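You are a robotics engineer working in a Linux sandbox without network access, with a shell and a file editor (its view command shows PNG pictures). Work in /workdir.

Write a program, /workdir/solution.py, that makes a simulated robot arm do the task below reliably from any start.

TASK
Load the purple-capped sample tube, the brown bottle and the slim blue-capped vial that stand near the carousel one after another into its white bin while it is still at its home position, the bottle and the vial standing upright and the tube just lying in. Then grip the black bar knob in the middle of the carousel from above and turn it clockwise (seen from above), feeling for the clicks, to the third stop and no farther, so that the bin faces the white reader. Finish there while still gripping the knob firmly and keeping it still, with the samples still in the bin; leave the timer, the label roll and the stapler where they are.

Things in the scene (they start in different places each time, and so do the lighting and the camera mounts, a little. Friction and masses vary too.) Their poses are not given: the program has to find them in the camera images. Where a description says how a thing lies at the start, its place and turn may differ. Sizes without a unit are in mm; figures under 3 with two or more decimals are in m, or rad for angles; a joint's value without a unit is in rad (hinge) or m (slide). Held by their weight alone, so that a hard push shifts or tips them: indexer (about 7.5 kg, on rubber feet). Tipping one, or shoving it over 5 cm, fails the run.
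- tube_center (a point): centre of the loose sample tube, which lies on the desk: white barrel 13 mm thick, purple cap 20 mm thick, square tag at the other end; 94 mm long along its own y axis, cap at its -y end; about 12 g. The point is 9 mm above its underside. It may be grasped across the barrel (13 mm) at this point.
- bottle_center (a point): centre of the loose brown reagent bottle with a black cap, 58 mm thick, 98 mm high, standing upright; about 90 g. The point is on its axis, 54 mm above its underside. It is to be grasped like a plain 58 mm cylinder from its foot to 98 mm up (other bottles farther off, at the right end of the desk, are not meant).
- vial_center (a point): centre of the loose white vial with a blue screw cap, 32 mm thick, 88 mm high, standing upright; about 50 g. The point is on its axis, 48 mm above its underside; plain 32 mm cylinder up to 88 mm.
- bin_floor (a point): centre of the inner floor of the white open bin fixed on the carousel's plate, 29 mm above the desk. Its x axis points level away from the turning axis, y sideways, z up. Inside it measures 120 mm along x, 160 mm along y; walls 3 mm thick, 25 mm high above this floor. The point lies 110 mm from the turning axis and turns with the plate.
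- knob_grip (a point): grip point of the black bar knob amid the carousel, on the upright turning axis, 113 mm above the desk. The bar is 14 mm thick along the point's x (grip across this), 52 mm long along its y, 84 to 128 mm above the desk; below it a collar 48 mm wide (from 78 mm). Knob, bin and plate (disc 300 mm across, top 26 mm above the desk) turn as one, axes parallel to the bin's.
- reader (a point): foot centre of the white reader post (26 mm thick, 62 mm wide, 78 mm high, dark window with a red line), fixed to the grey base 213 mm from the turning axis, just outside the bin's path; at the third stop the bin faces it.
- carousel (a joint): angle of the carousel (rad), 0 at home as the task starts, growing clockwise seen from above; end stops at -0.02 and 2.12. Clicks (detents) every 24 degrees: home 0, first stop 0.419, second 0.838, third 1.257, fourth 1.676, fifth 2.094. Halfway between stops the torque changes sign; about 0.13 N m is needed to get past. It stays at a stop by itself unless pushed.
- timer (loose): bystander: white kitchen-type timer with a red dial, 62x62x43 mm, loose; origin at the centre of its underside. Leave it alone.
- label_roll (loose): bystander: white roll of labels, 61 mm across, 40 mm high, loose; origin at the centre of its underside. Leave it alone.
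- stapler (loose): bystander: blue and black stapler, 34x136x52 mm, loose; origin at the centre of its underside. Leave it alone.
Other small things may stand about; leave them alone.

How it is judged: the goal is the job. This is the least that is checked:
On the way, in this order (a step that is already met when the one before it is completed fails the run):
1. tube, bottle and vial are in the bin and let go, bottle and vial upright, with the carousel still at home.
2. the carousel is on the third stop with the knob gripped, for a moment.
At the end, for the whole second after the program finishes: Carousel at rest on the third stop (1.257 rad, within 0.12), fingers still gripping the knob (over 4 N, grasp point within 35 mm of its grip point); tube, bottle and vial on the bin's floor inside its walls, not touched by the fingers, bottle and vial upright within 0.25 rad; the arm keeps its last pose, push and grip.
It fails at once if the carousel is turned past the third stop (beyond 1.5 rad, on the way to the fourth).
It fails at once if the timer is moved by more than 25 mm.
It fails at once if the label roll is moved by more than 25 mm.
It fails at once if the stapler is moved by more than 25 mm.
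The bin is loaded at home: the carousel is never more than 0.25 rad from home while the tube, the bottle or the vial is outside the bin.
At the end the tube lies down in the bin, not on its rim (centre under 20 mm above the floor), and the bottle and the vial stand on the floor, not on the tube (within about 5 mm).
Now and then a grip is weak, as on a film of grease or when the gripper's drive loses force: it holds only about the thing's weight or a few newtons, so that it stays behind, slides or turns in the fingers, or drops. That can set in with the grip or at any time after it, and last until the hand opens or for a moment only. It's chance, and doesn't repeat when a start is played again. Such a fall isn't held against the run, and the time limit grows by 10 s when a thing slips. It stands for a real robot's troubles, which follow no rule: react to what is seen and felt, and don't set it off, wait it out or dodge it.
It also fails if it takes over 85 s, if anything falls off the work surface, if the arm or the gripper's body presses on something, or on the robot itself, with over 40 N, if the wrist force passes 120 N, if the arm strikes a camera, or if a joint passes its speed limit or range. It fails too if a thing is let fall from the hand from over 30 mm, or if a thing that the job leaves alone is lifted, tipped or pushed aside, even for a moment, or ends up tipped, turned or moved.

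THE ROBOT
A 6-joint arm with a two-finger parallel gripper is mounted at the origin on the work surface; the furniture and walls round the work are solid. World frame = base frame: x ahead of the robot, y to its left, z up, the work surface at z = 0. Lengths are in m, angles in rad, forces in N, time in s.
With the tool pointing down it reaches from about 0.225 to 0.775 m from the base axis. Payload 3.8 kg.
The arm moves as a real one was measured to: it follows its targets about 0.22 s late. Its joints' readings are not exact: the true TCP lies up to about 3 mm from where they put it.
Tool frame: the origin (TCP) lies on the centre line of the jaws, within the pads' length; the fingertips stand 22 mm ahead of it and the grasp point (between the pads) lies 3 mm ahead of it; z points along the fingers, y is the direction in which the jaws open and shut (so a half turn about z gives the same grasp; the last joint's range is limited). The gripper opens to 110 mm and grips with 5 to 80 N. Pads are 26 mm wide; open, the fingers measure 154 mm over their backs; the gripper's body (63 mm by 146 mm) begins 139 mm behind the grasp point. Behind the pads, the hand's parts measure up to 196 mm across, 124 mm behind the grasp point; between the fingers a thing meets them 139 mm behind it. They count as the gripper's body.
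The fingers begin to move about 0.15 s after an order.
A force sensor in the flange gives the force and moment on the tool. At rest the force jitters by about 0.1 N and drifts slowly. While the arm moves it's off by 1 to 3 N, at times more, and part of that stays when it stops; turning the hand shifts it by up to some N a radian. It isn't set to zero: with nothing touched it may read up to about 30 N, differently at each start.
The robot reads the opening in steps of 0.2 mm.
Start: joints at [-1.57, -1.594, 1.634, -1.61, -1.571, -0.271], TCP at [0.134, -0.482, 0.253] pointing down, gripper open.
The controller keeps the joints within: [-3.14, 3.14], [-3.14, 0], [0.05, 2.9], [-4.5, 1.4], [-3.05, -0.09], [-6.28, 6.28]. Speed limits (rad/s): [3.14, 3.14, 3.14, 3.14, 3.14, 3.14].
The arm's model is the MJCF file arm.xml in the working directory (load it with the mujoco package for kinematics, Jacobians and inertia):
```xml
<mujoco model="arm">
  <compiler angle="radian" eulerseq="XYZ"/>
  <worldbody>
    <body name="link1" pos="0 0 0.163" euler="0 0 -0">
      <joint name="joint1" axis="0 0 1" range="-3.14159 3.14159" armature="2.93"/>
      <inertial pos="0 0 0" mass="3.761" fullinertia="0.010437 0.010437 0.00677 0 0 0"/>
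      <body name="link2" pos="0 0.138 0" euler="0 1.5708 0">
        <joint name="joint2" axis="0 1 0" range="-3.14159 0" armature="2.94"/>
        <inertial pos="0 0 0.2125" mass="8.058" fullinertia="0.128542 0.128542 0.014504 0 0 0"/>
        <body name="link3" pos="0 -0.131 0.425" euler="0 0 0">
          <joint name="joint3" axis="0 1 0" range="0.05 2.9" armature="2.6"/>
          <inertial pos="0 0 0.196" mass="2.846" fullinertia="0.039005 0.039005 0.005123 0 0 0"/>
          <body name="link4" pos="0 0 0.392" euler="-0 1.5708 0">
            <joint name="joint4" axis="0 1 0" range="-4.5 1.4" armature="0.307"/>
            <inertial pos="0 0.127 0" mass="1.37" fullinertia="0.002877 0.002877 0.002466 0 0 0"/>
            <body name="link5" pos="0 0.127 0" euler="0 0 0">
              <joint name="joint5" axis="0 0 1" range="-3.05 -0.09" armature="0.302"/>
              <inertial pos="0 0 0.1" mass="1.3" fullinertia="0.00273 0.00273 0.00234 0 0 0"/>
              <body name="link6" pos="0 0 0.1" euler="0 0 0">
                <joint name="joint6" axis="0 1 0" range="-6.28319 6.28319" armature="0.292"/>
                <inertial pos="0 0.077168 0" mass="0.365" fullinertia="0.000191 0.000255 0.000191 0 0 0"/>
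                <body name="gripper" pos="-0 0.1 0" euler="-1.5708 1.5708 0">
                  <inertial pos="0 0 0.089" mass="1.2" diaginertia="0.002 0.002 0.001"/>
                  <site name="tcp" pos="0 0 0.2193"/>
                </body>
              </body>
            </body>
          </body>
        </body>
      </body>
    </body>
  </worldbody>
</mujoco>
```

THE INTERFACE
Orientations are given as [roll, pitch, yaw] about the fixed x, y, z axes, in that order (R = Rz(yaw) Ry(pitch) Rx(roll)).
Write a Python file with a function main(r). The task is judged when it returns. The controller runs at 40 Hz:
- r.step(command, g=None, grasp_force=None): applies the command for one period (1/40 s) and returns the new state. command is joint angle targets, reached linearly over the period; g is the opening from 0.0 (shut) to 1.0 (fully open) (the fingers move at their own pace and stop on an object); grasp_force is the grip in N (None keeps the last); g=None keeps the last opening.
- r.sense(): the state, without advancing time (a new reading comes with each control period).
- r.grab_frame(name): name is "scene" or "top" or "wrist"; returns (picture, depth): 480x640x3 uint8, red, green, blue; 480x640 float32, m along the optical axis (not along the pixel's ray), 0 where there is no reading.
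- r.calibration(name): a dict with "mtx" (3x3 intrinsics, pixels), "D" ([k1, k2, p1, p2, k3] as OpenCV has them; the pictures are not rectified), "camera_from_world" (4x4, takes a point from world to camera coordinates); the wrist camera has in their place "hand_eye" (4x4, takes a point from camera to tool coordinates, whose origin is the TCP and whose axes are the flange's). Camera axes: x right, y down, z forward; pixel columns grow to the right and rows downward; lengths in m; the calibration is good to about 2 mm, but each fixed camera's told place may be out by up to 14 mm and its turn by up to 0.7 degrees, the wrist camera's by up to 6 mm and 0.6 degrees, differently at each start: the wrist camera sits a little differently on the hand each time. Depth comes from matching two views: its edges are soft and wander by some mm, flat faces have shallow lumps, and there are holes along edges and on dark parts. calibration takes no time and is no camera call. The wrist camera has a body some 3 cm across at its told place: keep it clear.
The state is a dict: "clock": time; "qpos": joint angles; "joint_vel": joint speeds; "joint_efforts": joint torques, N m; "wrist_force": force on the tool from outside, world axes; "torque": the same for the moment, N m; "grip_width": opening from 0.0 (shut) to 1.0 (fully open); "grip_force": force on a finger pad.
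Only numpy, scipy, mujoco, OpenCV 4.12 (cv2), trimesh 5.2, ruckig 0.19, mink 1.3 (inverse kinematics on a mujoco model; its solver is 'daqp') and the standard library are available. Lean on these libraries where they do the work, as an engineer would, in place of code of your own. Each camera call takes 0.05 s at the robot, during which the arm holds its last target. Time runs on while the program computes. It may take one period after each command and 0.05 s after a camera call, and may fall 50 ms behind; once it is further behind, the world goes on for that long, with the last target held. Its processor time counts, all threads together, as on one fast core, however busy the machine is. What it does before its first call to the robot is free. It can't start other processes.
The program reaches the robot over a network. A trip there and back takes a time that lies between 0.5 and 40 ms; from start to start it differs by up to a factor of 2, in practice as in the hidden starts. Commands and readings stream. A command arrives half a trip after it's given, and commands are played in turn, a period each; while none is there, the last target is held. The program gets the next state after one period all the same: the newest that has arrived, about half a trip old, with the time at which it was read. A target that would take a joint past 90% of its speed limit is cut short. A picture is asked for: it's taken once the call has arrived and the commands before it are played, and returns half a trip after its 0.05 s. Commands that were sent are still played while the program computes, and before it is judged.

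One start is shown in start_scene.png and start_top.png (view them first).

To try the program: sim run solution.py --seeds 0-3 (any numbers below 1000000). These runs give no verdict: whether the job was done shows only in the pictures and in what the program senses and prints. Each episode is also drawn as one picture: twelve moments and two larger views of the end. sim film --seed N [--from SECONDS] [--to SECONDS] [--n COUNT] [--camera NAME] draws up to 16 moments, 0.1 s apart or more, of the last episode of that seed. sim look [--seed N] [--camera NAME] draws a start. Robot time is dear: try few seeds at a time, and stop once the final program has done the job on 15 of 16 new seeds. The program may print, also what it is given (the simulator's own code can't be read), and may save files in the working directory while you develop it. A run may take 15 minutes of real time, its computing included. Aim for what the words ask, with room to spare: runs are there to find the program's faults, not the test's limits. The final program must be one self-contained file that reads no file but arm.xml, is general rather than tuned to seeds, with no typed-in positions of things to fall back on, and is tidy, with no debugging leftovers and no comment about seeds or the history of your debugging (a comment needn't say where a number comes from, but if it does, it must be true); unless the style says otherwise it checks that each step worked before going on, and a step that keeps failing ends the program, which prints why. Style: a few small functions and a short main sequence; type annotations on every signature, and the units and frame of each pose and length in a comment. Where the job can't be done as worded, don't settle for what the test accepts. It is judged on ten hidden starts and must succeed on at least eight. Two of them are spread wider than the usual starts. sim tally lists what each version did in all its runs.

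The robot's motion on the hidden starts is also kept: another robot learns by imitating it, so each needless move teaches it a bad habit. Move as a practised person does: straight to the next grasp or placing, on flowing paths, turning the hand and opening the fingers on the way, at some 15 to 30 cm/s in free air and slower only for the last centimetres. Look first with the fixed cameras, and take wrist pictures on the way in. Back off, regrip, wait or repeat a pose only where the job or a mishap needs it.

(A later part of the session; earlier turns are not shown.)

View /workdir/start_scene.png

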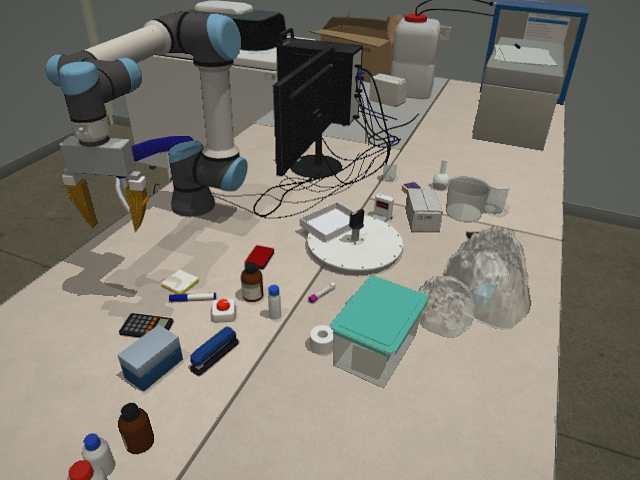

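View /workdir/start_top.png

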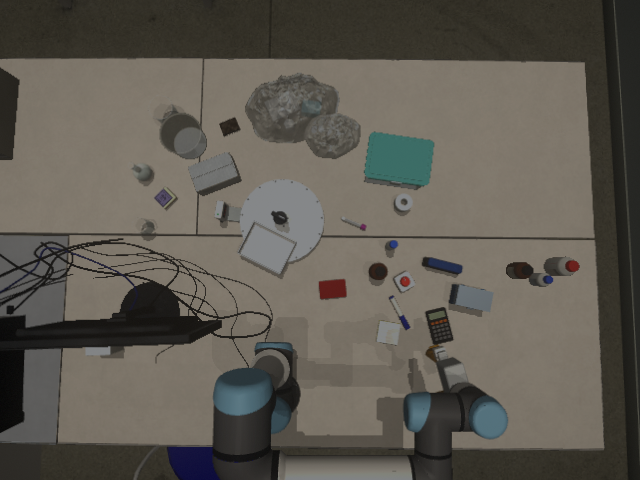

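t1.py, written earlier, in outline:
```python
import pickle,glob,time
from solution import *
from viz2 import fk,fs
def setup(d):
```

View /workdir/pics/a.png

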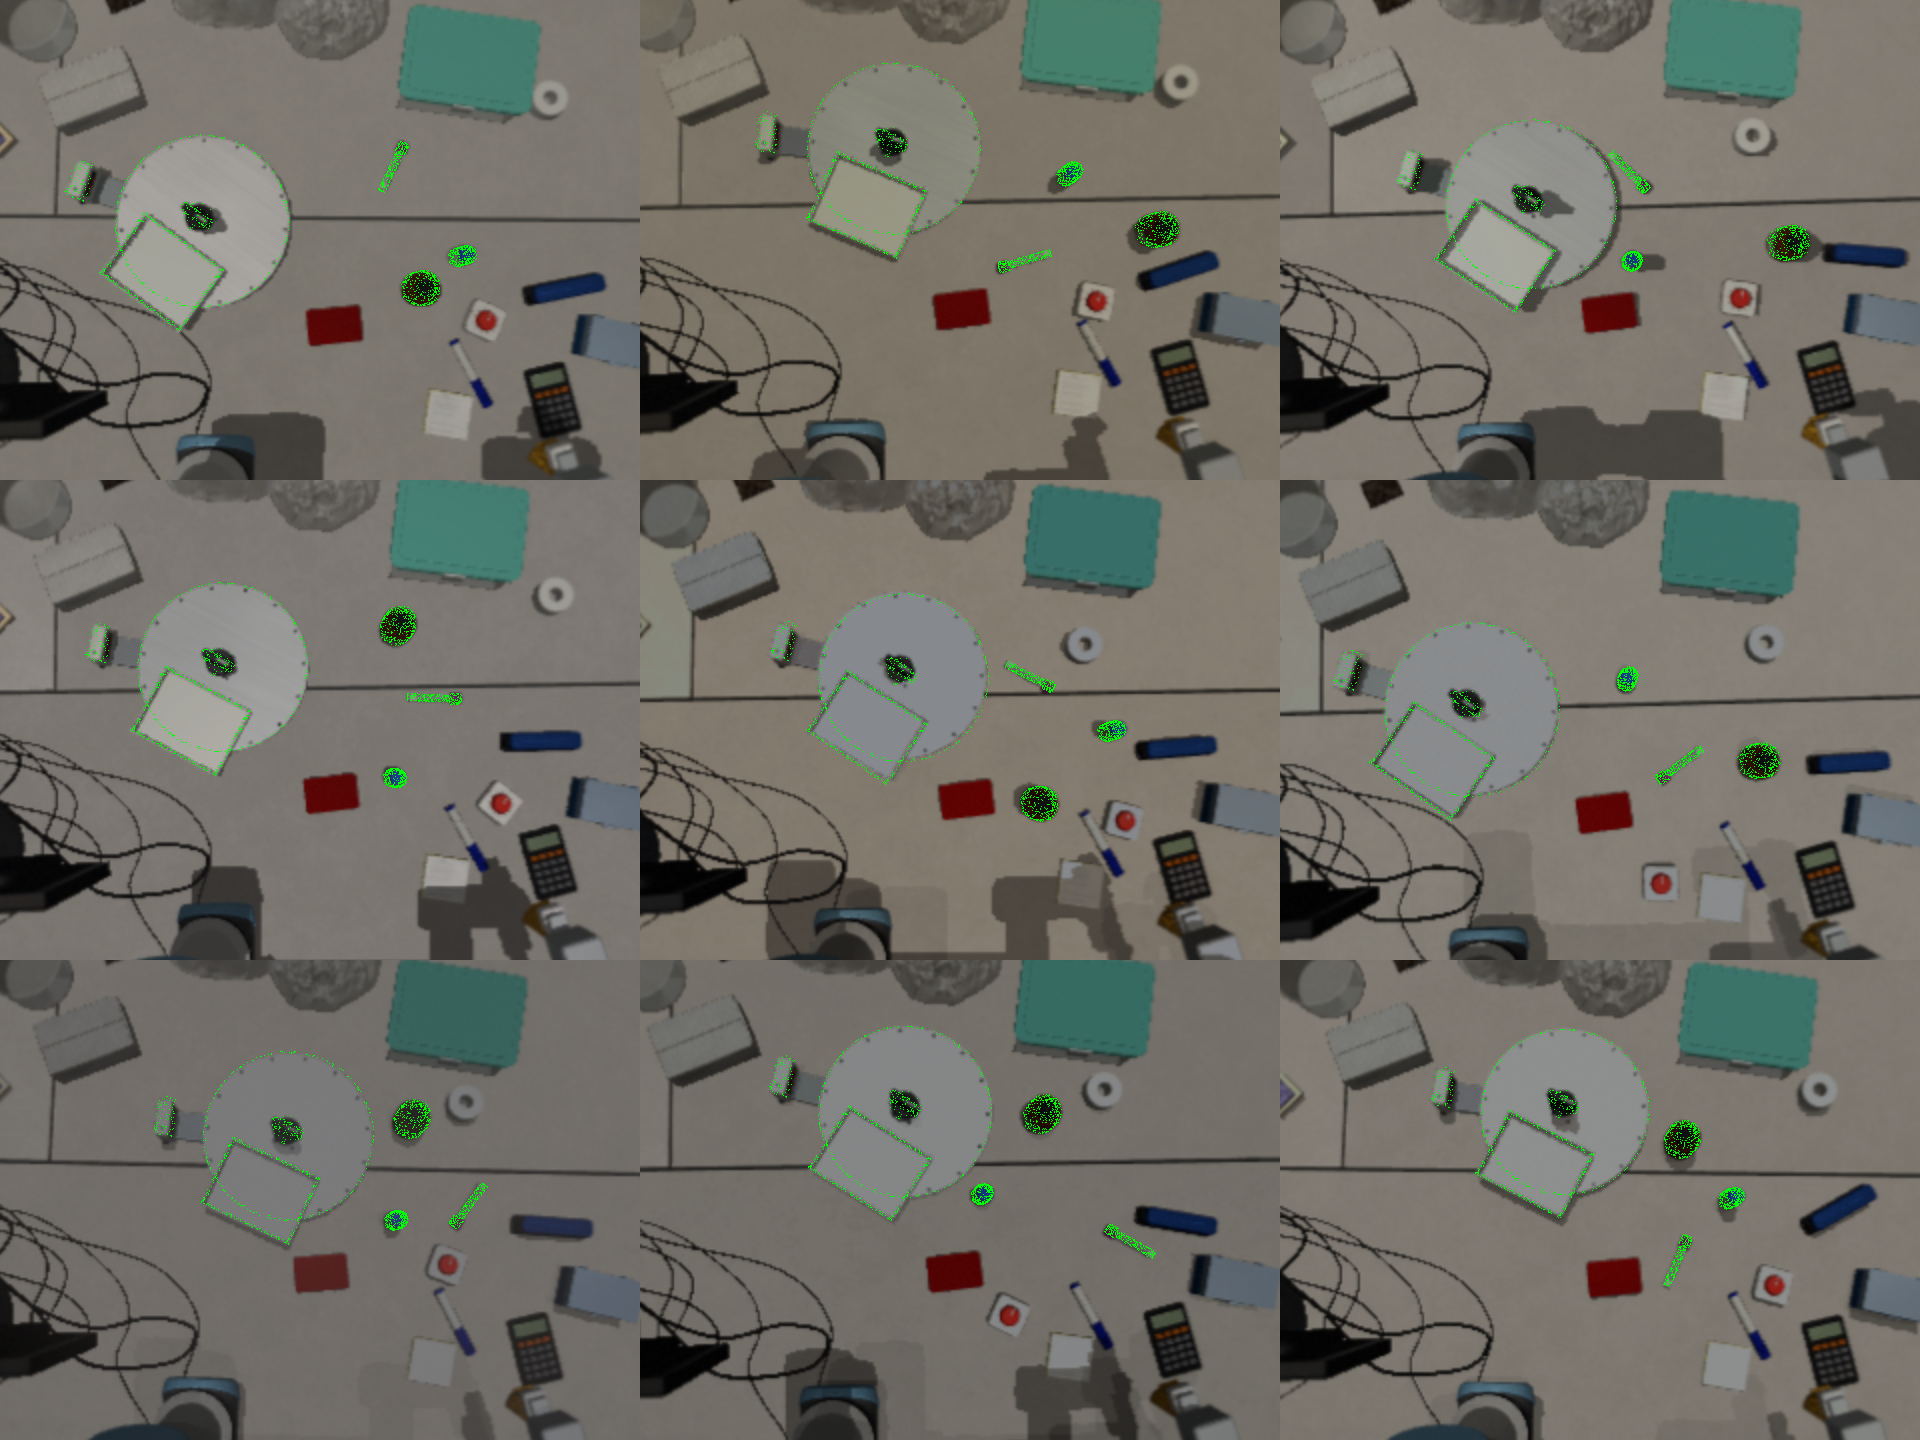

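```bash
cd /workdir; cat > t2.py <<'E'
from t1 import *
S=make_samples(); ims=[]
np.set_printoptions(suppress=True,linewidth=200,precision=1)
for f in sorted(glob.glob('data/m*.pkl')):
    d=pickle.load(open(f,'rb')); H,(v,sc)=setup(d); car=find_carousel(v)
    P={s.name:search(v,s,car)[0][0] for s in S}; P['car']=car
    rows={k:[('top',p*1000)] for k,p in P.items()}
    for tag,i,a,b,fr in d['pics']:
        t=time.process_time()
        w=make_view(fr,d['wrist_cal'],fk(b['qpos']-.05*b['joint_vel'])@H,.003); items=[]; t0=time.process_time()-t
        z=w.cloud(stride=8)[:,2]; desk=np.median(z[abs(z)<.006])
        for k,sk,sp in [(s.name,s.skin,[.005,.005,.002,0 if s.stands else .06,0]) for s in S]+[('car',CAROUSEL,[.005,.005,.0015,.02,0])]:
            t=time.process_time(); p,c,dn=fit(w,sk,P[k],sp)
            if c>.06: rows[k].append((tag,i,p*1000,f'{c:.2f} {dn:.2f} desk {desk*1000:.1f} t {t0:.3f} {time.process_time()-t:.3f}')); items.append((sk,p))
        if i in (104,376,292): ims.append(cv2.resize(draw(w,items)[:700],None,fx=.75,fy=.75,interpolation=cv2.INTER_AREA))
    for k in rows:
        print(k)
        for x in rows[k]: print('   ',*x)
cv2.imwrite('pics/a.png',np.vstack([np.hstack(ims[i:i+2]) for i in (0,2,4)]))
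E
OMP_NUM_THREADS=1 OPENBLAS_NUM_THREADS=1 python t2.py
```

View /workdir/pics/a.png

```text
top shift [-9.7  0. ] scene shift [ 4.7 -8.8] cam [-5.6  1.2  2.3]
tube
    top [ 613.1 -231.7    3.8 3867.1 1570.8]
    mv 50 [ 614.1 -228.     7.  3925.5 1570.8] 0.44 0.00 desk -0.0 t 0.027 0.016
    mv 65 [ 617.  -224.     7.  3930.9 1570.8] 0.56 0.00 desk -0.5 t 0.030 0.016
    mv 78 [ 616.7 -225.7    7.2 3916.4 1570.8] 0.62 0.00 desk -0.5 t 0.023 0.017
    rest 104 [ 616.  -227.2    7.4 3923.3 1570.8] 0.60 0.00 desk -0.3 t 0.028 0.014
    rest 188 [ 616.  -226.3    7.6 3922.5 1570.8] 0.64 0.00 desk -0.7 t 0.028 0.015
    mv 218 [ 614.4 -225.4    7.4 3919.2 1570.8] 0.63 0.00 desk -0.8 t 0.024 0.017
    mv 233 [ 616.  -225.9    7.2 3921.5 1570.8] 0.62 0.00 desk -0.7 t 0.024 0.016
    mv 248 [ 614.6 -223.3    7.4 3905.5 1570.8] 0.47 0.00 desk -0.3 t 0.023 0.016
    rest 376 [ 615.4 -226.3    7.8 3927.2 1570.8] 0.56 0.01 desk -0.1 t 0.027 0.015
bottle
    top [ 473.9 -500.3   56.1    0.     0. ]
    mv 50 [ 475.6 -496.5   53.9    0.     0. ] 0.32 0.00 desk -0.0 t 0.027 0.017
    mv 65 [ 480.8 -495.    54.1    0.     0. ] 0.53 0.00 desk -0.5 t 0.030 0.017
    mv 78 [ 478.8 -496.4   54.8    0.     0. ] 0.53 0.00 desk -0.5 t 0.023 0.017
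    rest 104 [ 477.9 -496.5   54.6    0.     0. ] 0.54 0.00 desk -0.3 t 0.028 0.015
    rest 188 [ 478.  -495.    53.4    0.     0. ] 0.33 0.00 desk -0.7 t 0.028 0.016
    mv 460 [ 475.7 -497.1   54.1    0.     0. ] 0.09 0.00 desk -1.5 t 0.022 0.014
vial
    top [ 450.7 -228.8   44.4    0.     0. ]
    mv 50 [ 455.1 -225.3   47.3    0.     0. ] 0.65 0.01 desk -0.0 t 0.027 0.017
    mv 65 [ 456.6 -223.1   47.     0.     0. ] 0.69 0.02 desk -0.5 t 0.030 0.017
    mv 78 [ 456.6 -224.1   47.3    0.     0. ] 0.69 0.01 desk -0.5 t 0.023 0.017
    rest 104 [ 455.9 -225.6   47.3    0.     0. ] 0.67 0.02 desk -0.3 t 0.028 0.015
    rest 188 [ 455.5 -224.4   47.6    0.     0. ] 0.66 0.02 desk -0.7 t 0.028 0.017
    mv 218 [ 454.4 -222.9   47.7    0.     0. ] 0.53 0.02 desk -0.8 t 0.024 0.016
    mv 233 [ 455.1 -224.7   47.8    0.     0. ] 0.65 0.01 desk -0.7 t 0.024 0.016
    mv 248 [ 455.  -220.7   46.3    0.     0. ] 0.48 0.01 desk -0.3 t 0.023 0.016
    rest 376 [ 456.2 -224.3   47.7    0.     0. ] 0.60 0.01 desk -0.1 t 0.027 0.012
    mv 460 [ 453.9 -225.5   40.     0.     0. ] 0.33 0.00 desk -1.5 t 0.022 0.015
car
    top [ 558.4  -56.4    0.  2532.8    0. ]
    mv 50 [ 559.4  -51.6   -0.8 2551.1    0. ] 0.06 0.00 desk -0.0 t 0.027 0.027
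    mv 65 [ 560.2  -48.9   -1.5 2556.     0. ] 0.15 0.01 desk -0.5 t 0.030 0.028
    mv 78 [ 561.5  -50.9   -2.1 2549.2    0. ] 0.18 0.01 desk -0.5 t 0.023 0.028
    rest 104 [ 561.4  -51.7   -2.3 2543.8    0. ] 0.18 0.01 desk -0.3 t 0.028 0.024
    mv 218 [ 559.5  -48.9   -2.5 2544.6    0. ] 0.13 0.01 desk -0.8 t 0.024 0.028
    mv 233 [ 559.4  -50.2   -3.3 2534.3    0. ] 0.18 0.01 desk -0.7 t 0.024 0.027
    mv 248 [ 560.5  -48.3   -4.1 2532.     0. ] 0.35 0.04 desk -0.3 t 0.023 0.029
    mv 260 [ 561.1  -49.    -2.9 2534.9    0. ] 0.35 0.05 desk -0.1 t 0.017 0.025
    rest 292 [ 560.8  -50.7   -2.4 2532.9    0. ] 0.34 0.07 desk -0.2 t 0.020 0.025
    rest 376 [ 561.2  -51.5   -2.5 2534.9    0. ] 0.41 0.04 desk -0.1 t 0.027 0.023
    mv 460 [ 561.2  -54.7   -1.8 2535.3    0. ] 0.07 0.00 desk -1.5 t 0.022 0.021
top shift [-1.2 -4.2] scene shift [1.8 0.5] cam [-1.4  2.7  5.3]
tube
    top [ 486.5 -444.7    8.7 2499.1 1570.8]
    mv 50 [ 492.1 -443.7    9.4 2578.6 1570.8] 0.51 0.00 desk -0.1 t 0.021 0.013
    mv 65 [ 493.5 -444.5    9.5 2565.6 1570.8] 0.64 0.00 desk -0.2 t 0.020 0.013
    mv 78 [ 492.6 -444.1    9.6 2572.4 1570.8] 0.63 0.00 desk -0.4 t 0.022 0.014
    rest 104 [ 492.3 -444.4    9.8 2555.1 1570.8] 0.63 0.00 desk -0.2 t 0.020 0.013
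    rest 188 [ 492.6 -444.2    9.5 2577.  1570.8] 0.62 0.00 desk -0.5 t 0.022 0.013
    mv 218 [ 492.3 -443.4    9.  2590.8 1570.8] 0.50 0.00 desk -0.6 t 0.024 0.016
    mv 460 [ 489.2 -448.8   10.2 2481.9 1570.8] 0.14 0.00 desk 0.6 t 0.022 0.014
bottle
    top [ 632.7 -338.7   51.5    0.     0. ]
    mv 78 [ 636.9 -336.7   51.5    0.     0. ] 0.31 0.00 desk -0.4 t 0.022 0.012
    rest 104 [ 636.  -337.2   50.4    0.     0. ] 0.35 0.00 desk -0.2 t 0.020 0.012
    rest 188 [ 637.2 -336.6   52.7    0.     0. ] 0.53 0.00 desk -0.5 t 0.022 0.014
    mv 218 [ 636.3 -337.1   52.4    0.     0. ] 0.53 0.00 desk -0.6 t 0.024 0.016
    mv 233 [ 637.3 -335.3   51.4    0.     0. ] 0.30 0.00 desk -0.4 t 0.020 0.012
vial
    top [ 455.2 -312.7   45.2    0.     0. ]
    mv 50 [ 460.6 -309.4   47.9    0.     0. ] 0.66 0.01 desk -0.1 t 0.021 0.011
    mv 65 [ 461.4 -308.6   48.1    0.     0. ] 0.66 0.01 desk -0.2 t 0.020 0.011
    mv 78 [ 460.5 -309.1   48.     0.     0. ] 0.66 0.02 desk -0.4 t 0.022 0.012
    rest 104 [ 460.2 -308.8   48.3    0.     0. ] 0.63 0.02 desk -0.2 t 0.020 0.012
    rest 188 [ 461.4 -309.3   48.4    0.     0. ] 0.68 0.01 desk -0.5 t 0.022 0.018
    mv 218 [ 460.  -310.4   48.1    0.     0. ] 0.63 0.02 desk -0.6 t 0.024 0.016
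    mv 233 [ 461.  -309.7   48.     0.     0. ] 0.63 0.01 desk -0.4 t 0.020 0.011
    rest 376 [ 460.7 -308.    41.2    0.     0. ] 0.12 0.00 desk 0.0 t 0.021 0.012
    mv 460 [ 459.3 -310.6   41.5    0.     0. ] 0.21 0.00 desk 0.6 t 0.022 0.017
car
    top [ 601.1 -122.9    0.  2721.1    0. ]
    mv 50 [ 604.7 -120.    -1.4 2739.9    0. ] 0.12 0.01 desk -0.1 t 0.021 0.017
    mv 65 [ 605.6 -120.1   -1.2 2736.1    0. ] 0.19 0.04 desk -0.2 t 0.020 0.018
    mv 78 [ 604.9 -119.9   -1.4 2735.3    0. ] 0.26 0.03 desk -0.4 t 0.022 0.019
    rest 104 [ 605.7 -120.2   -1.5 2729.6    0. ] 0.27 0.03 desk -0.2 t 0.020 0.019
    rest 188 [ 604.4 -119.4   -2.1 2739.2    0. ] 0.13 0.01 desk -0.5 t 0.022 0.022
    mv 218 [ 604.9 -119.6   -2.6 2731.5    0. ] 0.15 0.01 desk -0.6 t 0.024 0.019
    mv 233 [ 605.7 -119.9   -1.9 2735.2    0. ] 0.28 0.03 desk -0.4 t 0.020 0.018
    mv 248 [ 606.2 -120.3   -2.  2733.6    0. ] 0.34 0.05 desk -0.1 t 0.021 0.019
    mv 260 [ 605.2 -119.7   -1.7 2731.4    0. ] 0.35 0.06 desk 0.0 t 0.022 0.020
    rest 292 [ 606.3 -120.2   -2.3 2738.5    0. ] 0.27 0.05 desk -0.0 t 0.021 0.019
    rest 376 [ 605.1 -120.5   -2.2 2734.9    0. ] 0.37 0.10 desk 0.0 t 0.021 0.022
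```

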